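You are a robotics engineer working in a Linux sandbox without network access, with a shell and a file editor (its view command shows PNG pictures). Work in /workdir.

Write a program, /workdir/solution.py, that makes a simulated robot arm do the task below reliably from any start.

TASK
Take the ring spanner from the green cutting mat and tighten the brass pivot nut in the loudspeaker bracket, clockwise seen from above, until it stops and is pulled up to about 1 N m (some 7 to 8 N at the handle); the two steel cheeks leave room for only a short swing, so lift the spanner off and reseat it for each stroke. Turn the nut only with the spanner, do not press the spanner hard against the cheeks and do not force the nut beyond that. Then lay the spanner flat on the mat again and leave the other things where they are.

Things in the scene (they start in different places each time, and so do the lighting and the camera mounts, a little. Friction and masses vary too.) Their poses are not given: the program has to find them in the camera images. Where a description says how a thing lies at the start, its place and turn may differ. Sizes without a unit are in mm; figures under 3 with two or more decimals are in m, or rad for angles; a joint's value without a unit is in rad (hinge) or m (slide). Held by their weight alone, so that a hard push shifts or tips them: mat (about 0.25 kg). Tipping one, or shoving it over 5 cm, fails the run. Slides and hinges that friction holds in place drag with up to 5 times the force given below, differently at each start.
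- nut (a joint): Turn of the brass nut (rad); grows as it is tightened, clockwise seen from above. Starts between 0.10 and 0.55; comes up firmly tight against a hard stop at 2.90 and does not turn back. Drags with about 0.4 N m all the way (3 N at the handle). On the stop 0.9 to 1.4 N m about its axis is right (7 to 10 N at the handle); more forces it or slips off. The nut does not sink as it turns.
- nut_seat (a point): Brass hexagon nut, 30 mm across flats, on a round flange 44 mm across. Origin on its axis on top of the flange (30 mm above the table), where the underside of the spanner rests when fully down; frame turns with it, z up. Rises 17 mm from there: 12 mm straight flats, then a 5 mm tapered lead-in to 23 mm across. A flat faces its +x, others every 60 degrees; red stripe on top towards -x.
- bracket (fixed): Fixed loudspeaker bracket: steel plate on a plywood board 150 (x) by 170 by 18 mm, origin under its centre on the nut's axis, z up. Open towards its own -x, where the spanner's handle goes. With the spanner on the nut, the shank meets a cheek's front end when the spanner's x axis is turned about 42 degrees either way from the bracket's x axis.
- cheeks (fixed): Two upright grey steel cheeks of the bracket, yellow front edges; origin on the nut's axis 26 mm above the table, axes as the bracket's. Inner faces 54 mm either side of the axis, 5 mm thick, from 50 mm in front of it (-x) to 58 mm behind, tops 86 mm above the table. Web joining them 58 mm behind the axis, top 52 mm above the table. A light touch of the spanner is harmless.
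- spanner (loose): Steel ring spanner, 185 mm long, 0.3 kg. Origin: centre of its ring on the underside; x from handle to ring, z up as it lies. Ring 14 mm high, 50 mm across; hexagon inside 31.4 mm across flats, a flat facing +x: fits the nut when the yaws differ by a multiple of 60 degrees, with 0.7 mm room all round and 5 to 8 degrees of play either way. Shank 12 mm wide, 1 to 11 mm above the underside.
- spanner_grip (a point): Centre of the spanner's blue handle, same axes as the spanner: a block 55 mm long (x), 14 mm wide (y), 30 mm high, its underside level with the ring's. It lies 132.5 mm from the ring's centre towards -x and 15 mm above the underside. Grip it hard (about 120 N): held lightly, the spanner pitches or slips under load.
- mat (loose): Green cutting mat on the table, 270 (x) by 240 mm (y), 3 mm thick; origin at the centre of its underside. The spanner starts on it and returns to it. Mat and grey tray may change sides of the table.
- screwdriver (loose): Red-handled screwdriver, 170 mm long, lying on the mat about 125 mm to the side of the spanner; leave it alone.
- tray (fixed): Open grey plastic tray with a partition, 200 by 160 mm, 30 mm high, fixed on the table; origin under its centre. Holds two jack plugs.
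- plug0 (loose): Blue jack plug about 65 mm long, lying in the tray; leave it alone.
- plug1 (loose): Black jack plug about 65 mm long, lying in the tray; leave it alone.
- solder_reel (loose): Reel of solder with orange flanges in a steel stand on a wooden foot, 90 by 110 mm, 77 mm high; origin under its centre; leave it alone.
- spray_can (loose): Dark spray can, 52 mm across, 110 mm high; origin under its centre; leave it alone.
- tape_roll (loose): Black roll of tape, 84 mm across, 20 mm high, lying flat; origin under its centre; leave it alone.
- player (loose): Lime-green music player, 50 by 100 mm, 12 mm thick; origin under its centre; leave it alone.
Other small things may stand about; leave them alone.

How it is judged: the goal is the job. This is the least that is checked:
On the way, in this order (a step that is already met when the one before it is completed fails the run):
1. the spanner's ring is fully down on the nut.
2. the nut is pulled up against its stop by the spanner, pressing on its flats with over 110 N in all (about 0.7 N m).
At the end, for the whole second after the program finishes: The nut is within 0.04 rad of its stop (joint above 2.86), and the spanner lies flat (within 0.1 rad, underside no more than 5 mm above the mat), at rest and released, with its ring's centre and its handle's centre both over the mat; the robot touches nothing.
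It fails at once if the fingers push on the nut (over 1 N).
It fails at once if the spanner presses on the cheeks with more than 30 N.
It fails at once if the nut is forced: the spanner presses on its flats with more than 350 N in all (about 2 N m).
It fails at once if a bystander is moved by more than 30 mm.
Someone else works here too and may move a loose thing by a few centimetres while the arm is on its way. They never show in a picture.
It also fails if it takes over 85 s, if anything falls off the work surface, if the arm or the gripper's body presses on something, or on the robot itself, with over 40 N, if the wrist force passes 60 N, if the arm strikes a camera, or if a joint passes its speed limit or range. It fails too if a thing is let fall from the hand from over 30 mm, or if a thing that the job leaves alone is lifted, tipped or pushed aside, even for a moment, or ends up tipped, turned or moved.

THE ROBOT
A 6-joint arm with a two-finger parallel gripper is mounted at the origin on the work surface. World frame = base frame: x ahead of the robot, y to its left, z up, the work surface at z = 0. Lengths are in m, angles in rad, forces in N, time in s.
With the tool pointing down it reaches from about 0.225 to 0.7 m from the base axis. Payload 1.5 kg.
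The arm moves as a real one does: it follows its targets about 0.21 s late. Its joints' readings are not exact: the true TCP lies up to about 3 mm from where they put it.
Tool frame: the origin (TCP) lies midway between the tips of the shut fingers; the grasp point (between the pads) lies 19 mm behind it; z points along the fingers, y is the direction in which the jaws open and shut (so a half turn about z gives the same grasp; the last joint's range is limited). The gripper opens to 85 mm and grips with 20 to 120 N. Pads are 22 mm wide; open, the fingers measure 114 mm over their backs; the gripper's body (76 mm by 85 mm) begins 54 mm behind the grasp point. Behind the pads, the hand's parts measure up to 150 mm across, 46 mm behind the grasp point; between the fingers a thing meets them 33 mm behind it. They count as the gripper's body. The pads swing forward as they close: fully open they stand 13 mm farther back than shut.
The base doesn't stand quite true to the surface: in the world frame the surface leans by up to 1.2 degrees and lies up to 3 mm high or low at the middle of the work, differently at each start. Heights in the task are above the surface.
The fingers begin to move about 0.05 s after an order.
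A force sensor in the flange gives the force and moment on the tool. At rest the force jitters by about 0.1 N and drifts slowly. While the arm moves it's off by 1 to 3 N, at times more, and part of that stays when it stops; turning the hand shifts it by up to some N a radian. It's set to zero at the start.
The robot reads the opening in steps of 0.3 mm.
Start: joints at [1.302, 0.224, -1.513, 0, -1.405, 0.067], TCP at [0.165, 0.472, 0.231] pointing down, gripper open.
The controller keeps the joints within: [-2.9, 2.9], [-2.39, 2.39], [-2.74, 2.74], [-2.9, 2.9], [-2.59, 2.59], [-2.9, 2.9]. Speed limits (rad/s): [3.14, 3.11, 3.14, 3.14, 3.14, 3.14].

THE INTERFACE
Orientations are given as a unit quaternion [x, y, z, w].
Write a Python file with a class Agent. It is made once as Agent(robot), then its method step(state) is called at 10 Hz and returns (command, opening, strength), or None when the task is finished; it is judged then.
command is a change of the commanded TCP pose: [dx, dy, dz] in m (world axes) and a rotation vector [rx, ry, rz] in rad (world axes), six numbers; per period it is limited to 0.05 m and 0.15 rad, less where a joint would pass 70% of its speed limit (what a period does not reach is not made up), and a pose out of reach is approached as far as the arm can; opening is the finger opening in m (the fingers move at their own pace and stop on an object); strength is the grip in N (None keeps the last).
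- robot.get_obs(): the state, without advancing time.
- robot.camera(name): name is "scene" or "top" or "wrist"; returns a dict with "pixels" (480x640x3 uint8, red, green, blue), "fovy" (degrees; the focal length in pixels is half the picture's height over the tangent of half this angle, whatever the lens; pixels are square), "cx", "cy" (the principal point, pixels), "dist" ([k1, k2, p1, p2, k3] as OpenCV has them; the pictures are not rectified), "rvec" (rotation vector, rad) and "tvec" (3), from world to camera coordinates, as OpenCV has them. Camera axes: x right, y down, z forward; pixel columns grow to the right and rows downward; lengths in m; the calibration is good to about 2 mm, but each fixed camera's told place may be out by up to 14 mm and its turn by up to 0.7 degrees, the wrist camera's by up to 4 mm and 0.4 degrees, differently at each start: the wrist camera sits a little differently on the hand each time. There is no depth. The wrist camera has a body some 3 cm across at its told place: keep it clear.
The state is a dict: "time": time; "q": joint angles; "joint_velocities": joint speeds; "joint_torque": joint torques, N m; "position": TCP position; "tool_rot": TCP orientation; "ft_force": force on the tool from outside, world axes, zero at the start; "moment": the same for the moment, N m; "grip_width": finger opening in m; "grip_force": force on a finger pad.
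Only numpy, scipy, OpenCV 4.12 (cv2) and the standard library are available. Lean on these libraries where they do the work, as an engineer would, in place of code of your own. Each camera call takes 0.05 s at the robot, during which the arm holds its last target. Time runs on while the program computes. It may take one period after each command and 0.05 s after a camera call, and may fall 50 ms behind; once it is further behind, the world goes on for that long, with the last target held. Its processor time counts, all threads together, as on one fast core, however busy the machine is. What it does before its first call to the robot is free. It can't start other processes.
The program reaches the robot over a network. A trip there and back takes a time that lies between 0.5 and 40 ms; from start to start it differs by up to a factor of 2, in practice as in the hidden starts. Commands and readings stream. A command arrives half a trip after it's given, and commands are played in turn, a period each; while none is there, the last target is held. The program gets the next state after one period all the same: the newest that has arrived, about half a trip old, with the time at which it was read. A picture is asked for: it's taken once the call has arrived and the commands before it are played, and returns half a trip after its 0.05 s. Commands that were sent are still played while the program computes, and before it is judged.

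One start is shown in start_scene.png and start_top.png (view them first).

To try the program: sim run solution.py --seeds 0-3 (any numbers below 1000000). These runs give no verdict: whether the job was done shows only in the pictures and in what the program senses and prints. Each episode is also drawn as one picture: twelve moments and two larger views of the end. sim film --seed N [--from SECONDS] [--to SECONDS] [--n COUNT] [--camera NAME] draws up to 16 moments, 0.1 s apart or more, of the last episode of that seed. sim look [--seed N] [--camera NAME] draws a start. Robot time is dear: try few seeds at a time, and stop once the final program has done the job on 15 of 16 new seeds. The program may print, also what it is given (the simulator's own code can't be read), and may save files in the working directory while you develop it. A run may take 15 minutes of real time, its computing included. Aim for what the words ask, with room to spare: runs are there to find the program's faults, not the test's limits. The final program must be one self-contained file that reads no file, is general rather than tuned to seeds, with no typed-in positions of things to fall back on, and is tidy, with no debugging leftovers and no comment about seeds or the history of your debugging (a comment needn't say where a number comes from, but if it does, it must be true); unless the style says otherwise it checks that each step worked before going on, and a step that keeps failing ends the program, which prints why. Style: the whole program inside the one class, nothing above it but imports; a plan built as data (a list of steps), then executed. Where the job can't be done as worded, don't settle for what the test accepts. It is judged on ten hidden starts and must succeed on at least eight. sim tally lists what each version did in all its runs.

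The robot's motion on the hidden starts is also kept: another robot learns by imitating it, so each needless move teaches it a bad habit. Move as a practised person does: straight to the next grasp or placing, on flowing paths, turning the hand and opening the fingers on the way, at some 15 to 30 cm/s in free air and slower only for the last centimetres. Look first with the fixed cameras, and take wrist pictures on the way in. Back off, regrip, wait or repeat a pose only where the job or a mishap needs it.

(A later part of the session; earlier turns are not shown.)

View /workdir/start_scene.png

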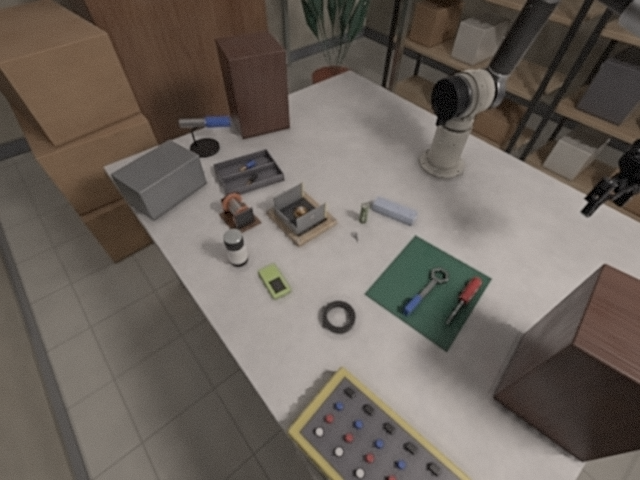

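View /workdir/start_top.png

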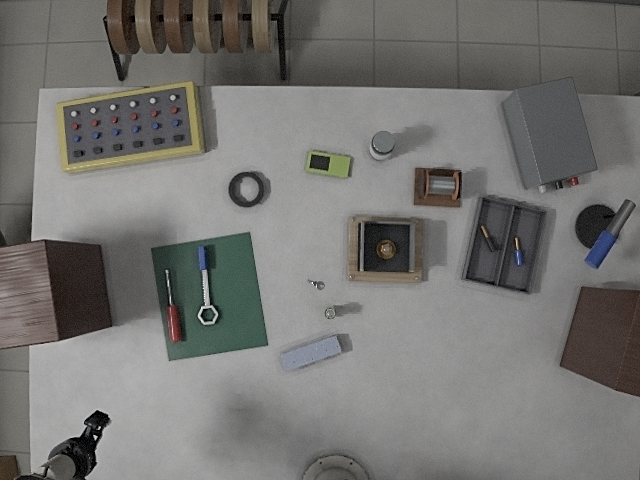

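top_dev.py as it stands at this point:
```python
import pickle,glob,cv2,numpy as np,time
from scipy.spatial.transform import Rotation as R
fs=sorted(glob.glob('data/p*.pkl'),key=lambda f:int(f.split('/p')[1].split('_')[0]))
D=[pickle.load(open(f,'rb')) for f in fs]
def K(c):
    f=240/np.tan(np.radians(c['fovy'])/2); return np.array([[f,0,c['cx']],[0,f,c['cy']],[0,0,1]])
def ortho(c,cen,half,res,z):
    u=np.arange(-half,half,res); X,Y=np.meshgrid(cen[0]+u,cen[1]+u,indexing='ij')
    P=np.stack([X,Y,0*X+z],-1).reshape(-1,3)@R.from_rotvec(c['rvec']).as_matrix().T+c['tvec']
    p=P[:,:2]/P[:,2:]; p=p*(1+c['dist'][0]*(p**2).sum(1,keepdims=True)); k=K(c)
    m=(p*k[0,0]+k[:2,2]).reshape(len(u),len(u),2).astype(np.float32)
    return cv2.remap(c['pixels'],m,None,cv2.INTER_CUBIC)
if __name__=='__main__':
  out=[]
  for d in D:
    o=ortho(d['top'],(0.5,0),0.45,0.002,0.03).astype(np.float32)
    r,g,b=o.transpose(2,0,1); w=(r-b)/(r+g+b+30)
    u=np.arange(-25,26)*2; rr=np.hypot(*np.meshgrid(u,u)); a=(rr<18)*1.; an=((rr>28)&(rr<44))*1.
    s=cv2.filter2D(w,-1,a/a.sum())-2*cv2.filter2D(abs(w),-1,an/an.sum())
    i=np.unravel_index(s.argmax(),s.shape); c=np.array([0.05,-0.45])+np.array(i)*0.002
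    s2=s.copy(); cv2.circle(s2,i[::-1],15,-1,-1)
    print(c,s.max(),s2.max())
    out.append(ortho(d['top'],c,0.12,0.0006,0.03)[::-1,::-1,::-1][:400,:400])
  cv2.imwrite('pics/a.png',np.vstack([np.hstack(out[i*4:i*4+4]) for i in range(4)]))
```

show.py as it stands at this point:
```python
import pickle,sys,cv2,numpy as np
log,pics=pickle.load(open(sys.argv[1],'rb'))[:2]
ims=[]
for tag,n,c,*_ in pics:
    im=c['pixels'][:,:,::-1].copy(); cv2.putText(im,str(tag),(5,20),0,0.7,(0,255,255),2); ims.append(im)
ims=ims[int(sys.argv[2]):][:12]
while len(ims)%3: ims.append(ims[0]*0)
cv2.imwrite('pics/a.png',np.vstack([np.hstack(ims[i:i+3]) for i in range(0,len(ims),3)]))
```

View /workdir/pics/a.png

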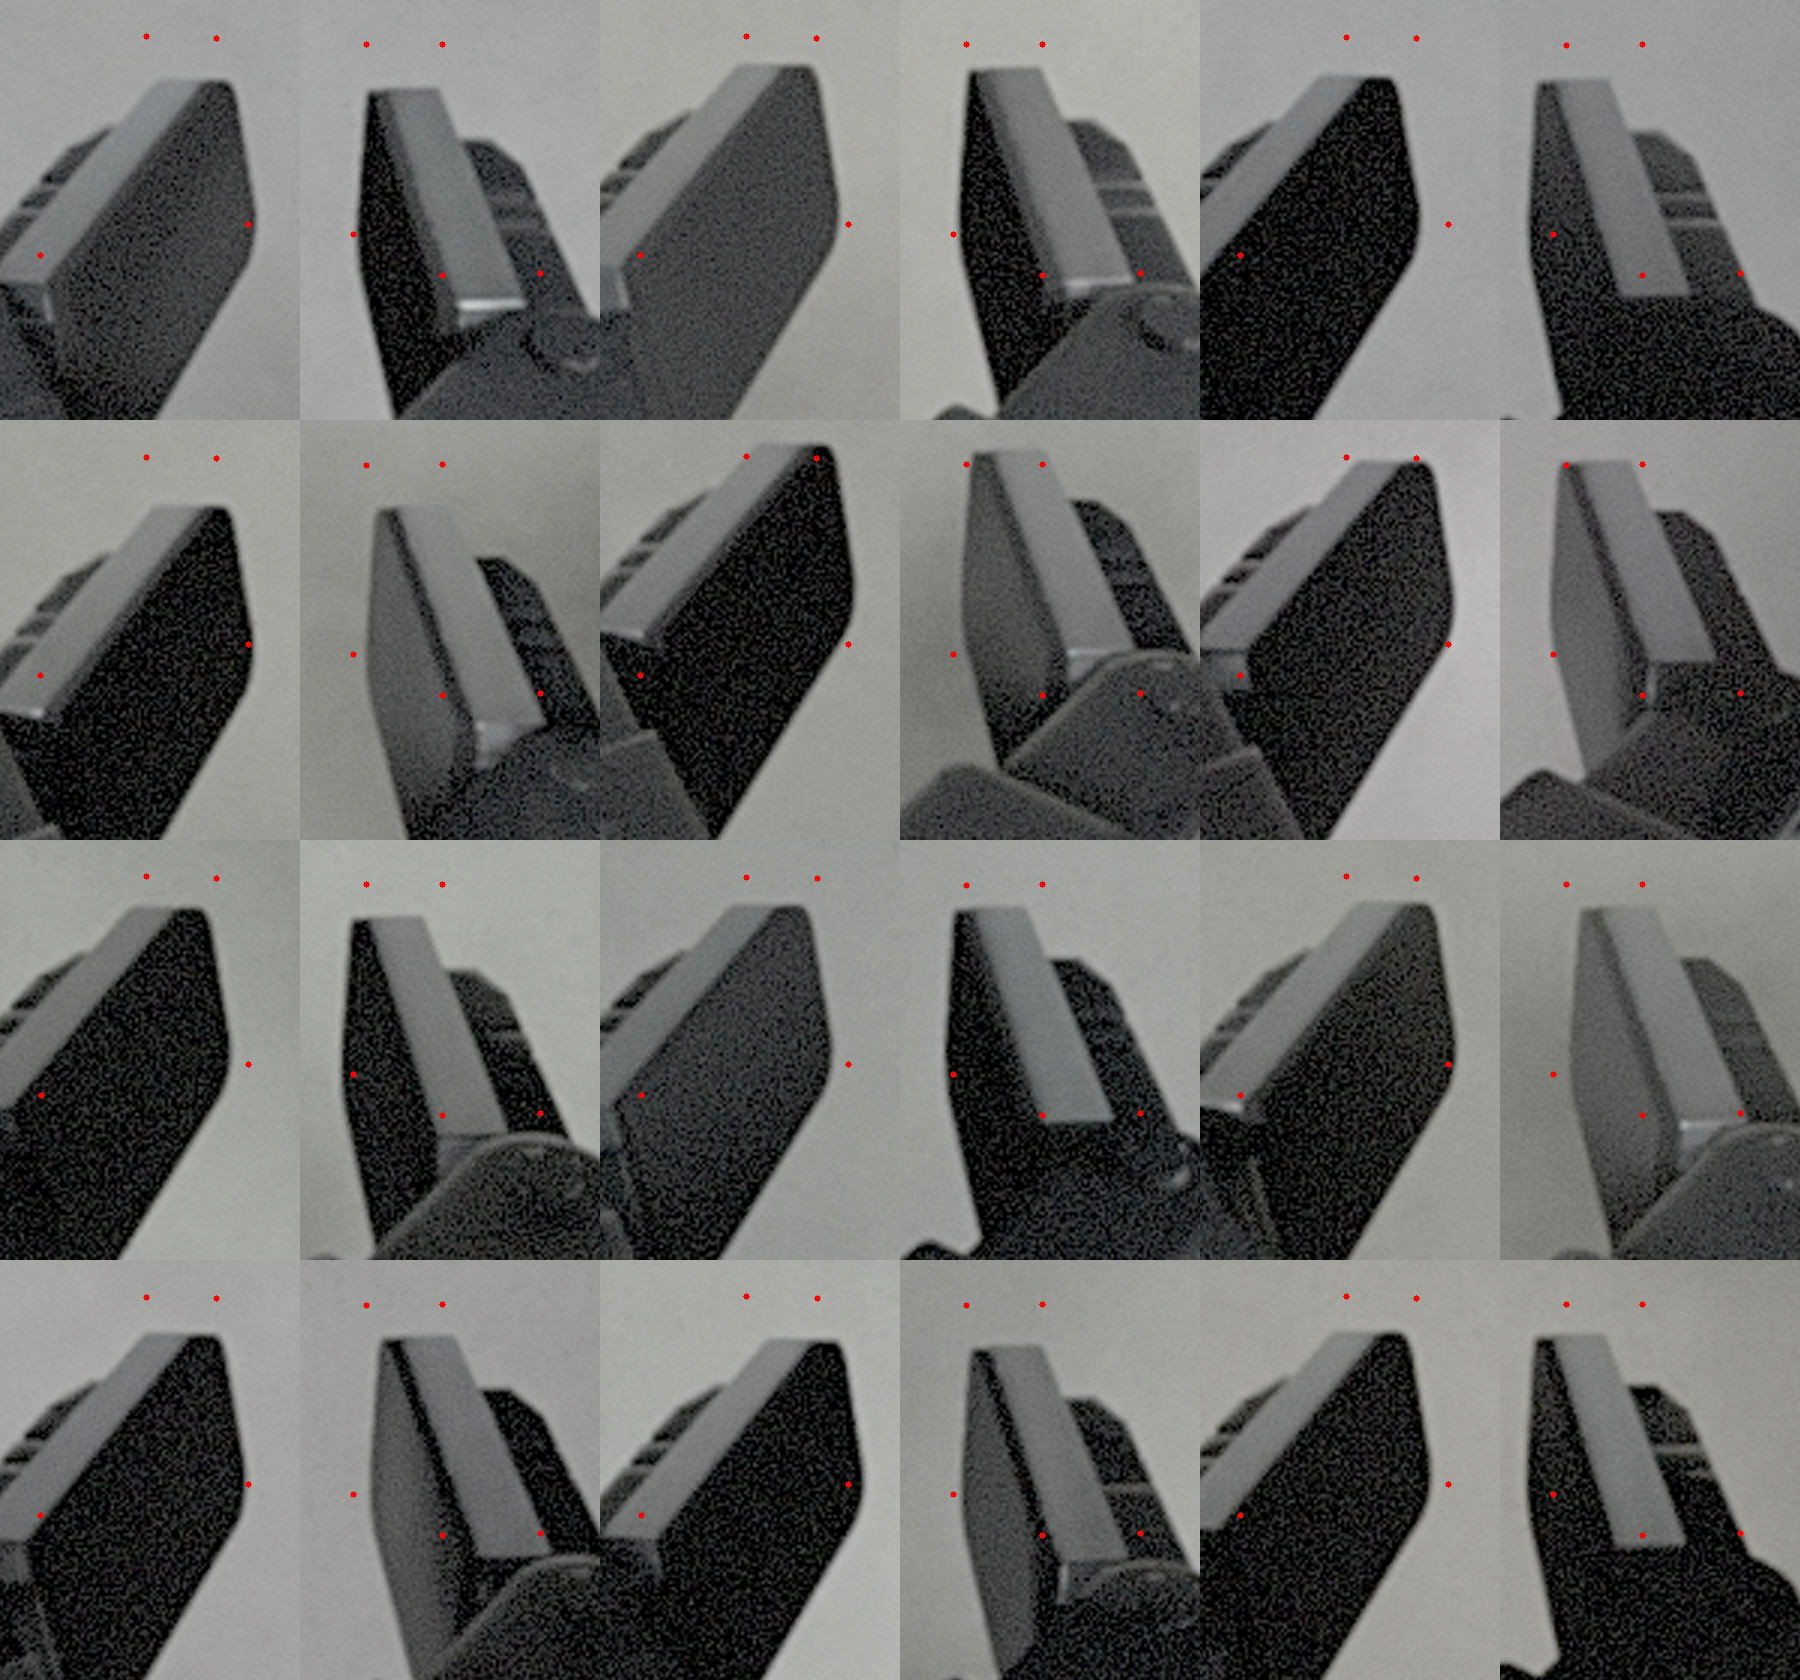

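```bash
cd /workdir; cat > vis.py <<'E'
import cv2
import numpy as np
from scipy.optimize import least_squares
from scipy.spatial.transform import Rotation


class Agent:
    GRIP_TO_RING = 0.1325
    SEAT_HEIGHT = 0.030
    MAT_HEIGHT = 0.003
    # Colour weights (red, green, blue) in which a part is brighter than what surrounds it.
    STEEL = (1.0, -0.5, 0.0)
    BLUE = (-0.7, -0.3, 1.0)
    BRASS = (0.8, 0.2, -0.8)
    GREY = (0.33, 0.34, 0.33)

    # ---------------------------------------------------------------- geometry

    @staticmethod
    def matrix(pose):
        """The 4x4 transform of a level pose (x, y, z, yaw)."""
        c, s = np.cos(pose[3]), np.sin(pose[3])
        return np.array([[c, -s, 0, pose[0]], [s, c, 0, pose[1]], [0, 0, 1, pose[2]], [0, 0, 0, 1]])

    @classmethod
    def shifted(cls, pose, offset):
        """The pose moved by an offset (x, y, z) along its own axes."""
        return np.append((cls.matrix(pose) @ [*offset, 1])[:3], pose[3])

    @staticmethod
    def wrap(angle, period=2 * np.pi):
        return (angle + period / 2) % period - period / 2

    # ------------------------------------------------------------------ vision

    @staticmethod
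    def as_view(shot):
        """A picture with its lens and its world-to-camera transform."""
        focal = shot["pixels"].shape[0] / 2 / np.tan(np.radians(shot["fovy"]) / 2)
        transform = np.eye(4)
        transform[:3, :3] = Rotation.from_rotvec(shot["rvec"]).as_matrix()
        transform[:3, 3] = shot["tvec"]
        return {"pixels": shot["pixels"], "dist": np.asarray(shot["dist"], float), "T": transform,
                "K": np.array([[focal, 0, shot["cx"]], [0, focal, shot["cy"]], [0, 0, 1]])}

    @classmethod
    def project(cls, view, pose, points):
        transform = view["T"] @ cls.matrix(pose)
        rvec = cv2.Rodrigues(transform[:3, :3])[0]
        return cv2.projectPoints(points, rvec, transform[:3, 3], view["K"], view["dist"])[0][:, 0]

    @staticmethod
    def plan_view(view, centre, height, half, cell):
        """The picture laid on a level square (columns along x, rows along y), and its corner."""
        corner = np.asarray(centre[:2]) - half
        to_camera = view["T"][:3] @ [[cell, 0, corner[0]], [0, cell, corner[1]], [0, 0, height], [0, 0, 1]]
        size = (int(2 * half / cell),) * 2
        maps = cv2.initUndistortRectifyMap(view["K"], view["dist"], np.linalg.inv(to_camera),
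                                           np.eye(3), size, cv2.CV_32FC1)
        return cv2.remap(view["pixels"], *maps, cv2.INTER_LINEAR).astype(np.float32), corner

    @staticmethod
    def sample(image, points):
        return cv2.remap(image, np.asarray(points, np.float32), None, cv2.INTER_LINEAR)

    @staticmethod
    def edge(start, end, count, colour):
        """Rows (point, direction, colour) along an edge given in mm, brighter on its left."""
        start, end = np.array(start) / 1000, np.array(end) / 1000
        points = np.linspace(start, end, 2 * count + 3)[2:-1:2]
        direction = (end - start) / np.linalg.norm(end - start)
        return np.hstack([points, np.tile([*direction, *colour], (count, 1))])

    @classmethod
    def polygon(cls, sides, across, height, count, colour):
        """The edges of a regular polygon with a flat facing +x, brighter inside."""
        turn = (np.arange(sides + 1) - 0.5) * 2 * np.pi / sides
        radius = across / 2 / np.cos(np.pi / sides)
        corners = np.c_[radius * np.cos(turn), radius * np.sin(turn), np.full(sides + 1, height)]
        return np.vstack([cls.edge(a, b, count, colour) for a, b in zip(corners, corners[1:])])

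    def make_outlines(self):
        edge, polygon = self.edge, self.polygon
        dark = np.negative(self.GREY)
        self.shank_outline = np.vstack([
            edge((-103, -6, 11), (-25, -6, 11), 20, self.STEEL),
            edge((-25, 6, 11), (-103, 6, 11), 20, self.STEEL),
            edge((-105, 5, 11), (-105, -5, 11), 6, np.negative(self.BLUE)),
            edge((-160, 5, 30), (-160, -5, 30), 6, self.BLUE)])
        self.spanner_outline = np.vstack([
            self.shank_outline,
            polygon(6, 43.4, 14, 4, self.STEEL),
            polygon(6, 31.4, 14, 4, np.negative(self.STEEL))])
        self.flange_outline = polygon(48, 44, 0, 1, self.BRASS)
        self.hexagon_outline = polygon(6, 23, 17, 6, self.GREY)
        self.cheeks_outline = np.vstack([
            edge((-45, y - 2.5, 86), (55, y - 2.5, 86), 16, self.GREY) for y in (-56.5, 56.5)] + [
            edge((55, y + 2.5, 86), (-45, y + 2.5, 86), 16, self.GREY) for y in (-56.5, 56.5)])
        self.pads_outline = np.vstack([
            edge((11, 42.7, 13), (11, 49, 13), 8, dark), edge((11, -49, 13), (11, -42.7, 13), 8, dark),
            edge((-8, 42.7, 13), (9, 42.7, 13), 8, dark), edge((9, -42.7, 13), (-8, -42.7, 13), 8, dark),
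            edge((-11, 42.7, 36), (-11, 42.7, 18), 8, dark), edge((-11, -42.7, 18), (-11, -42.7, 36), 8, dark)])

    def edge_profiles(self, view, pose, outline, reach):
        """For each outline point: its pixel, its normal and the contrast across the edge."""
        pixels = self.project(view, pose, outline[:, :3].copy())
        along = self.project(view, pose, outline[:, :3] + 1e-4 * outline[:, 3:6]) - pixels
        along /= np.linalg.norm(along, axis=1, keepdims=True)
        normals = np.c_[-along[:, 1], along[:, 0]]
        steps = np.arange(-reach - 1, reach + 1.1, 0.5)
        lines = pixels[:, None] + steps[:, None] * normals[:, None]
        colours = sum(self.sample(view["pixels"], lines + k * along[:, None]).astype(float) for k in (-1, 0, 1))
        values = np.einsum("nsc,nc->ns", colours / 3, outline[:, 6:])
        contrast = values[:, :-3] + values[:, 1:-2] - values[:, 2:-1] - values[:, 3:]
        seen = np.all((lines > 1) & (lines < np.array(view["pixels"].shape[1::-1]) - 2), axis=(1, 2))
        return pixels, normals, contrast * seen[:, None] / 2

    def fit(self, views, outline, pose, reaches, slack=(1, 1, 1, 1)):
        """Pull an outline onto the edges in the views, searching `reaches` pixels in turn.

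        `slack` is how far each part of the pose may be out. Returns the pose, and the share
        of the outline in the last view that has an edge within a pixel.
        """
        guess = pose = np.array(pose, float)
        for reach in reaches:
            matches = []
            for view in views:
                pixels, normals, contrast = self.edge_profiles(view, pose, outline, reach)
                rows, peak = np.arange(len(outline)), 1 + contrast[:, 1:-1].argmax(axis=1)
                before, top, after = (contrast[rows, peak + k] for k in (-1, 0, 1))
                fine = np.clip((before - after) / np.minimum(2 * (before - 2 * top + after), -1e-6), -0.5, 0.5)
                offset = (peak + fine - (contrast.shape[1] - 1) / 2) / 2
                found = top > 4
                matches.append((view, outline[found, :3], (pixels + offset[:, None] * normals)[found],
                                normals[found], contrast.any(axis=1).sum()))

            def misses(trial):
                return [np.sum((self.project(view, trial, points) - target) * normals, axis=1)
                        for view, points, target, normals, _ in matches]

            if min(len(match[1]) for match in matches) < 12:
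                return guess, 0.0
            pose = least_squares(lambda trial: np.concatenate([*misses(trial), 0.2 * (trial - guess) / slack]),
                                 pose, loss="soft_l1" if reach > 3 else "cauchy", f_scale=0.6,
                                 x_scale=[1e-3, 1e-3, 3e-3, 1e-2], max_nfev=8, xtol=1e-5).x
        return pose, np.sum(np.abs(misses(pose)[-1]) < 1) / matches[-1][4]

    @staticmethod
    def largest(mask):
        """The largest connected patch of a mask."""
        count, labels, stats, _ = cv2.connectedComponentsWithStats(mask.astype(np.uint8))
        return labels == (1 + stats[1:, cv2.CC_STAT_AREA].argmax() if count > 1 else -1)

    @staticmethod
    def is_green(plan):
        red, green, blue = cv2.split(cv2.blur(plan, (3, 3)))
        return (green - red > 0.08 * (green + red) + 2) & (green > blue) & (blue > 0.95 * red)

    def mat_area(self, plan):
        """Masks of the bare mat and of the whole mat."""
        bare = self.largest(self.is_green(plan))
        whole = np.zeros(bare.shape, np.uint8)
        if bare.any():
            cv2.fillConvexPoly(whole, cv2.convexHull(cv2.findNonZero(bare.astype(np.uint8))), 1)
        return bare, whole

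    def spot_spanner(self, view, centre, half, floor):
        """Rough pose of the spanner: a blue patch on the mat, and a steel strip leading from it."""
        cell = 0.002
        plan, corner = self.plan_view(view, centre, floor + 0.011, half, cell)
        whole = self.mat_area(plan)[1]
        red, green, blue = cv2.split(self.plan_view(view, centre, floor + 0.025, half, cell)[0])
        handle = self.largest((blue > 1.25 * green + 3) & (blue > 1.4 * red + 3)
                              & (cv2.dilate(whole, np.ones((15, 15))) > 0))
        if handle.sum() * cell ** 2 < 3e-4:
            return None
        grip = np.argwhere(handle).mean(axis=0)[::-1]
        steel = cv2.blur(plan @ np.float32(self.STEEL), (3, 3))
        yaws = np.radians(np.arange(-180, 180))
        along = np.c_[np.cos(yaws), np.sin(yaws)][:, None]
        strip = grip + along * np.arange(0.036, 0.104, cell)[:, None] / cell
        aside = along[..., ::-1] * [-1, 1] * 0.012 / cell
        ridge = self.sample(steel, strip) - np.maximum(self.sample(steel, strip + aside),
                                                       self.sample(steel, strip - aside))
        yaw = yaws[np.sort(ridge, axis=1)[:, 3:].mean(axis=1).argmax()]
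        return self.shifted([*(corner + grip * cell), floor, yaw], (self.GRIP_TO_RING, 0, 0))

    def spot_bracket(self, view):
        """Pose of the bracket: a brass disc on a dull plate on a wooden board, open towards the robot."""
        cell = 0.003
        plan, corner = self.plan_view(view, (0.5, 0), self.SEAT_HEIGHT, 0.4, cell)
        warmth = (plan[..., 0] - plan[..., 2]) / (plan.sum(axis=2) + 30)
        radius = np.hypot(*np.mgrid[-30:31, -30:31]) * cell

        def ring_mean(image, inner, outer):
            ring = (radius >= inner) & (radius < outer)
            return cv2.filter2D(image, -1, ring / ring.sum())

        score = np.minimum(ring_mean(warmth, 0, 0.019), 3 * ring_mean(warmth, 0.066, 0.082))
        score -= 2 * ring_mean(np.abs(warmth), 0.028, 0.044)
        _, best, _, where = cv2.minMaxLoc(score)
        if best < 0.02:
            return None
        centre = corner + np.array(where) * cell
        facing = np.arctan2(centre[1], centre[0])
        poses = [np.array([*centre, 0, yaw]) for yaw in facing + np.radians(np.arange(-60, 61, 3))]
        contrast = [self.edge_profiles(view, pose, self.cheeks_outline, 1)[2].max(axis=1).mean() for pose in poses]
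        return self.fit([view], self.cheeks_outline, poses[np.argmax(contrast)], (2, 1), (0.002, 0.002, 0.001, 1))[0]

    def spot_nut(self, view, near):
        """Pose of the nut's seat from a close view, or None if it is not in plain sight."""
        cell = 0.001
        plan, corner = self.plan_view(view, near, near[2], 0.07, cell)
        brass = (plan[..., 0] - plan[..., 2] > 0.15 * plan.sum(axis=2) + 3).astype(np.float32)
        radius = np.hypot(*np.mgrid[-30:31, -30:31]) * cell
        disc, surround = radius < 0.022, (radius > 0.024) & (radius < 0.030)
        _, best, _, where = cv2.minMaxLoc(cv2.filter2D(brass, -1, disc / disc.sum() - surround / surround.sum()))
        if best < 0.5:
            return None
        pose, share = self.fit([view], self.flange_outline, [*(corner + np.array(where) * cell), near[2], 0],
                               (6, 2), (1, 1, 0.01, 1e-4))
        if share < 0.6:
            return None
        poses = [np.append(pose[:3], yaw) for yaw in np.radians(np.arange(0, 60, 3))]
        contrast = [self.edge_profiles(view, trial, self.hexagon_outline, 1)[2].max(axis=1).mean() for trial in poses]
        top, share = self.fit([view], self.hexagon_outline, poses[np.argmax(contrast)], (2, 1.5), (0.001, 0.001, 0.001, 1))
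        self.dbg=(top,share,np.round(contrast))
        return np.append(pose[:3], top[3]) if share > 0.5 else None
E
cat > vt.py <<'E'
from top_dev import D
import vis,numpy as np,cv2,time,pickle,glob
from scipy.spatial.transform import Rotation as R
np.set_printoptions(precision=2,suppress=True,linewidth=200)
a=vis.Agent(); a.make_outlines(); U=np.array([1e3,1e3,1e3,57.3])
def hand(st):
    T=np.eye(4); T[:3,:3]=R.from_quat(st['tool_rot']).as_matrix()@np.diag([1,-1,-1]); T[:3,3]=st['position']; return T
def draw(v,pose,o,size=320):
    px=a.project(v,pose,o[:,:3].copy()); ok=(px>0).all(1)&(px<[640,480]).all(1); px=px[ok]
    lo,hi=px.min(0),px.max(0); c=(lo+hi)/2; s=size/((hi-lo).max()+20)
    M=np.array([[s,0,size/2-c[0]*s],[0,s,size/2-c[1]*s]]); im=cv2.warpAffine(v['pixels'][:,:,::-1].copy(),M,(size,size),flags=cv2.INTER_CUBIC)
    for p in px*s+M[:,2]: cv2.circle(im,tuple((p*16).astype(int)),16,(0,255,255),-1,cv2.LINE_AA,4)
    return im
def sheet(ims,n,f):
    ims=list(ims)
    while len(ims)%n: ims.append(ims[0]*0)
    cv2.imwrite(f,np.vstack([np.hstack(ims[i:i+n]) for i in range(0,len(ims),n)]))
if __name__=='__main__':
  ims=[];PP=[]
  for d in D:
    v=a.as_view(d['top']); t=time.process_time(); s=a.spot_spanner(v,(0.5,0),0.5,0.003); t1=time.process_time(); b=a.spot_bracket(v); t2=time.process_time()
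    w=a.as_view(d['wrist']); w['T']=w['T']@hand(d['st']); p,sh=a.fit([w],a.pads_outline,[0,0,0,0],(20,6,2)); t3=time.process_time()
    print(s*U,b*U,p*U,'%.2f'%sh,np.array([t1-t,t2-t1,t3-t2])*1e3); PP.append(p*U)
    ims+=[draw(v,s,a.spanner_outline,240),draw(v,b,a.cheeks_outline,240)]
  print(np.mean(PP,0),np.std(PP,0))
  sheet(ims,8,'pics/a.png'); ims=[]
  for f in sorted(glob.glob('ex/*')):
    log,pics=pickle.load(open(f,'rb')); v=a.as_view(pics[0][2]); b=a.spot_bracket(v); s=a.spot_spanner(v,(0.5,0),0.5,0.003); print(f,b*U,s*U)
    w=a.as_view(pics[1][2]); mount=w['T']@hand(pics[1][3]); w['T']=mount; p,sh=a.fit([w],a.pads_outline,[0,0,0,0],(20,6,2)); print('pads',p*U,sh)
    true=mount@a.matrix(p); fix=true@np.linalg.inv(mount); held=False
    for tag,n,c,s0,s1 in pics[2:]:
        if n!='wrist': continue
        w=a.as_view(c); w['T']=fix@w['T']; t=time.process_time()
        if tag in('grip','lift'):
            held=True; w['T']=true; h,sh=a.fit([w],a.shank_outline,[.1325,0,s[2]-0.019,0],(14,5,2),(1,1,1,1)); print(tag,h*U,sh, s1['position']*1e3, (np.linalg.inv(hand(pics[7][3]))@[*s[:3],1])[:3]*1e3);  ims.append(draw(w,h,a.shank_outline))
        elif not held:
            r=a.spot_spanner(w,s,0.22,0.003); q,sh=a.fit([w],a.spanner_outline,r,(14,5,2)); print(tag,r*U,q*U,'%.2f'%sh,time.process_time()-t); ims.append(draw(w,q,a.spanner_outline))
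            if tag=='over': s=q
        else:
            q=a.spot_nut(w,[*b[:2],0.03]); print(tag,None if q is None else (q*U,a.dbg[0]*U,a.dbg[1:]),time.process_time()-t)
            if q is not None: ims.append(draw(w,q,np.vstack([a.flange_outline,a.hexagon_outline])))
  sheet(ims,6,'pics/b.png')
E
OMP_NUM_THREADS=1 python3 vt.py
```

View /workdir/pics/a.png

View /workdir/pics/b.png

```text
[ 426.42 -277.26    3.    168.01] [579.61  12.63  -2.97 -16.6 ] [-5.32 -0.53 -1.03 -0.06] 0.67 [32.56 28.09 11.05]
[ 572.3  -345.41    3.    -40.  ] [523.   -12.95 -10.74   3.13] [-1.98 -0.07  1.36  0.28] 0.67 [22.92 26.91  9.57]
[601.13 167.71   3.     6.  ] [523.15  -7.46 -20.11  18.  ] [-3.91  2.79  0.27  0.39] 0.67 [19.72 27.29 11.05]
[ 479.32 -378.73    3.     -1.  ] [591.46  51.41   9.84 -19.93] [-4.43 -1.05  0.86  0.55] 0.65 [19.77 26.55 10.69]
[ 413.18 -349.46    3.    154.01] [538.    62.   -11.66  -9.28] [ 0.38 -0.79 -2.46  0.02] 0.67 [19.47 25.15 10.54]
[572.67 225.31   3.    12.  ] [703.09 -21.71 -17.56 -17.4 ] [-1.81  0.13 -3.6   0.48] 0.67 [19.09 26.37 10.3 ]
[ 298.58 -303.54    3.    168.01] [544.09  13.54  -2.27  11.21] [-3.19  1.38  0.4  -0.09] 0.67 [19.03 25.41  9.95]
[442.09 277.12   3.   131.01] [637.05 -51.74 -15.91 -10.54] [-2.47  1.14  0.47  0.44] 0.67 [19.75 27.47 10.53]
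[ 476.22 -303.71    3.   -175.01] [720.99  11.04 -17.97  10.75] [-2.31 -1.41  0.31  0.2 ] 0.67 [20.33 27.22  9.95]
[ 435.41 -414.98    3.   -125.01] [673.05  11.64  -0.61  -4.71] [-2.39 -1.05  2.42  0.34] 0.67 [19.56 24.29 10.8 ]
[382.29 248.68   3.   160.01] [ 463.3  -114.09    1.01  -18.8 ] [-5.33 -1.23 -1.43  0.13] 0.67 [19.9  25.53  9.97]
[406.28 265.5    3.   164.01] [618.83 -10.66  -8.5  -14.4 ] [-4.66  2.59 -2.07  0.42] 0.65 [18.99 25.47 10.85]
[545.25 318.77   3.    32.  ] [679.24 -11.95 -11.23 -13.36] [-0.91  0.33  2.    0.16] 0.67 [18.74 25.59 10.27]
[442.84 375.26   3.   174.01] [639.65  26.66  -0.17  -9.76] [-2.38 -1.97  1.04  0.07] 0.67 [19.49 23.27  9.91]
[585.68 395.2    3.   -12.  ] [570.33 -69.33  -2.2  -18.21] [-1.38  3.4   2.43  0.26] 0.62 [20.74 24.39  9.21]
[629.41 243.02   3.   -19.  ] [700.21 -70.82   5.28  14.51] [-3.98 -0.79  0.24  0.35] 0.65 [20.07 26.6   9.99]
[-2.88  0.18  0.08  0.25] [1.57 1.58 1.7  0.19]
ex/e_524_14.pkl [523.   -12.95 -10.74   3.13] [ 572.3  -345.41    3.    -40.  ]
pads [-1.99 -0.06  1.34  0.28] 0.6666666666666666
mov [ 572.51 -336.81    3.    -40.  ] [ 571.19 -335.3    -5.65  -39.85] 0.93 0.015991826999999903
mov [ 574.24 -336.58    3.    -39.  ] [ 570.95 -335.27   -5.5   -39.81] 0.94 0.015477047999999938
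mov [ 573.89 -339.71    3.    -40.  ] [ 570.84 -335.24   -4.97  -39.79] 0.96 0.01514331400000013
over [ 573.7  -339.67    3.    -40.  ] [ 570.85 -335.2    -5.51  -39.75] 0.96 0.01488139700000013
mid [ 572.13 -338.18    3.    -40.  ] [ 571.84 -335.48   -5.23  -39.74] 0.86 0.01610688799999993
low [ 574.   -339.89    3.    -40.  ] [ 570.43 -333.55   -8.36  -39.7 ] 0.98 0.015672181000000007
grip [127.61   0.62 -28.61  -0.38] 0.9038461538461539 [ 470.84 -253.59   18.99] [129.03  -0.59 -24.9 ]
lift [126.25   0.92 -32.44  -0.48] 0.8846153846153846 [ 470.3  -253.29  159.71] [129.03  -0.59 -24.9 ]
mov None 0.0027024220000000376
mov (array([523.47,  -5.11,  26.65,  31.29]), array([523.55,  -8.05,  31.48,  31.29]), (np.float64(1.0), array([25., 25., 26., 26., 28., 29., 31., 34., 36., 36., 37., 37., 36., 35., 33., 31., 29., 27., 26., 25.]))) 0.016549061999999948
mov (array([523.6 ,  -4.32,  25.59,  31.17]), array([523.66,  -6.17,  29.83,  31.17]), (np.float64(1.0), array([22., 22., 23., 24., 25., 26., 29., 31., 33., 34., 34., 34., 34., 33., 31., 28., 26., 24., 23., 23.]))) 0.0175990800000001
nutR (array([523.67,  -4.09,  25.34,  31.29]), array([523.7 ,  -5.74,  29.83,  31.29]), (np.float64(1.0), array([22., 22., 23., 23., 25., 26., 29., 32., 34., 35., 35., 35., 35., 34., 31., 28., 26., 25., 24., 23.]))) 0.01584461699999995
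nutL (array([524.76,  -3.86,  24.9 ,  31.4 ]), array([524.66,  -3.38,  28.09,  31.4 ]), (np.float64(1.0), array([12., 12., 12., 13., 14., 14., 16., 18., 19., 20., 20., 19., 20., 19., 17., 16., 15., 14., 13., 13.]))) 0.016067371000000108
hover None 0.0025378620000000573
ex/e_524_6.pkl [523.15  -7.46 -20.11  18.  ] [601.13 167.71   3.     6.  ]
pads [-3.88  2.79  0.31  0.36] 0.6666666666666666
mov [612.78 147.42   3.     6.  ] [612.01 146.46   1.13   6.58] 0.93 0.015301894000000038
mov [610.75 149.61   3.     8.  ] [611.65 145.88   1.26   6.36] 0.92 0.014809263999999933
mov [614.27 147.91   3.     7.  ] [611.6  145.69   0.89   6.25] 0.89 0.014396773000000085
over [612.73 147.43   3.     7.  ] [611.58 145.62   0.77   6.21] 0.93 0.013656123000000076
mid [613.77 146.8    3.     6.  ] [611.65 146.13   1.05   6.21] 0.78 0.01553482000000006
low [614.56 142.56   3.     4.  ] [610.7  146.72   0.69   6.52] 0.81 0.014974669999999968
grip [128.19   0.03 -27.72  -1.  ] 0.8269230769230769 [479.99 134.02  18.99] [132.04  -4.59 -18.6 ]
lift [125.88   0.6  -33.76  -1.14] 0.8461538461538461 [479.32 133.81 159.7 ] [132.04  -4.59 -18.6 ]
mov (array([534.68, -29.59,  29.23,  29.03]), array([535.15, -29.12,  30.57,  29.03]), (np.float64(1.0), array([12., 12., 12., 13., 14., 15., 17., 18., 19., 19., 19., 19., 18., 17., 16., 15., 13., 13., 13., 12.]))) 0.015550557000000076
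mov (array([534.15, -29.57,  28.61,  29.56]), array([534.53, -29.43,  29.89,  29.56]), (np.float64(0.9722222222222222), array([14., 15., 15., 16., 17., 18., 20., 21., 23., 23., 23., 23., 22., 21., 19., 18., 16., 16., 15., 15.]))) 0.015057010000000037
mov None 0.002578941999999973
nutR (array([533.61, -29.76,  29.87,  28.83]), array([533.94, -29.29,  29.01,  28.83]), (np.float64(1.0), array([13., 14., 14., 15., 16., 17., 18., 20., 21., 21., 22., 21., 20., 19., 17., 16., 15., 14., 14., 14.]))) 0.016164821000000273
nutL (array([534.95, -29.61,  29.15,  28.99]), array([535.25, -29.23,  29.85,  28.99]), (np.float64(0.9722222222222222), array([11., 12., 12., 13., 13., 15., 16., 17., 18., 18., 18., 18., 18., 17., 16., 14., 13., 13., 12., 12.]))) 0.017155872000000016
hover None 0.0026267020000001473
ex/e_580_14.pkl [579.61  12.63  -2.97 -16.6 ] [ 426.42 -277.26    3.    168.01]
pads [-5.3  -0.54 -1.04 -0.05] 0.6458333333333334
mov [ 405.45 -282.49    3.    169.01] [ 409.83 -287.38   -4.91  170.19] 0.94 0.016737325999999886
mov [ 405.92 -282.74    3.    169.01] [ 409.68 -287.08   -4.7   170.18] 0.95 0.017165928999999913
mov [ 406.48 -280.52    3.    168.01] [ 409.6  -286.98   -4.64  170.19] 0.97 0.01629230500000034
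over [ 406.73 -280.64    3.    168.01] [ 409.57 -286.93   -4.49  170.25] 0.96 0.016652588999999995
mid [ 407.09 -285.87    3.    170.01] [ 409.48 -286.95   -4.52  170.02] 0.92 0.01540402399999996
low [ 404.83 -284.73    3.    170.01] [ 410.86 -287.34   -6.18  169.93] 1.00 0.015637484999999618
grip [130.93   2.23 -25.39   0.79] 0.9423076923076923 [ 540.69 -308.2    19.07] [132.62   6.58 -23.58]
lift [128.85   3.06 -31.13   0.97] 0.8846153846153846 [ 540.1  -307.87  159.77] [132.62   6.58 -23.58]
mov (array([565.39,   7.28,  29.  ,   8.97]), array([565.71,   6.8 ,  30.31,   8.97]), (np.float64(1.0), array([40., 42., 42., 43., 43., 42., 41., 39., 36., 33., 32., 32., 30., 30., 31., 31., 32., 34., 36., 38.]))) 0.018759430999999882
mov (array([565.63,   7.35,  29.34,   8.96]), array([565.91,   7.03,  30.22,   8.96]), (np.float64(1.0), array([39., 41., 42., 42., 42., 41., 40., 38., 35., 33., 32., 31., 29., 30., 30., 30., 31., 33., 35., 37.]))) 0.017880908999999612
mov (array([565.73,   7.44,  29.21,   8.75]), array([565.98,   7.16,  30.12,   8.75]), (np.float64(1.0), array([37., 39., 39., 39., 39., 39., 38., 35., 33., 31., 30., 28., 28., 28., 28., 29., 30., 31., 33., 35.]))) 0.0171685690000003
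nutR (array([565.82,   7.32,  29.59,   8.71]), array([566.07,   7.04,  30.55,   8.71]), (np.float64(1.0), array([36., 38., 38., 38., 38., 38., 36., 34., 31., 29., 28., 27., 26., 26., 27., 27., 29., 30., 32., 34.]))) 0.016883728999999903
nutL (array([567.25,   8.23,  29.94,   9.13]), array([567.25,   8.04,  29.39,   9.13]), (np.float64(1.0), array([18., 20., 19., 19., 19., 19., 18., 17., 15., 14., 13., 13., 12., 12., 12., 13., 13., 14., 16., 17.]))) 0.01636957799999994
hover None 0.0027246349999998642
```

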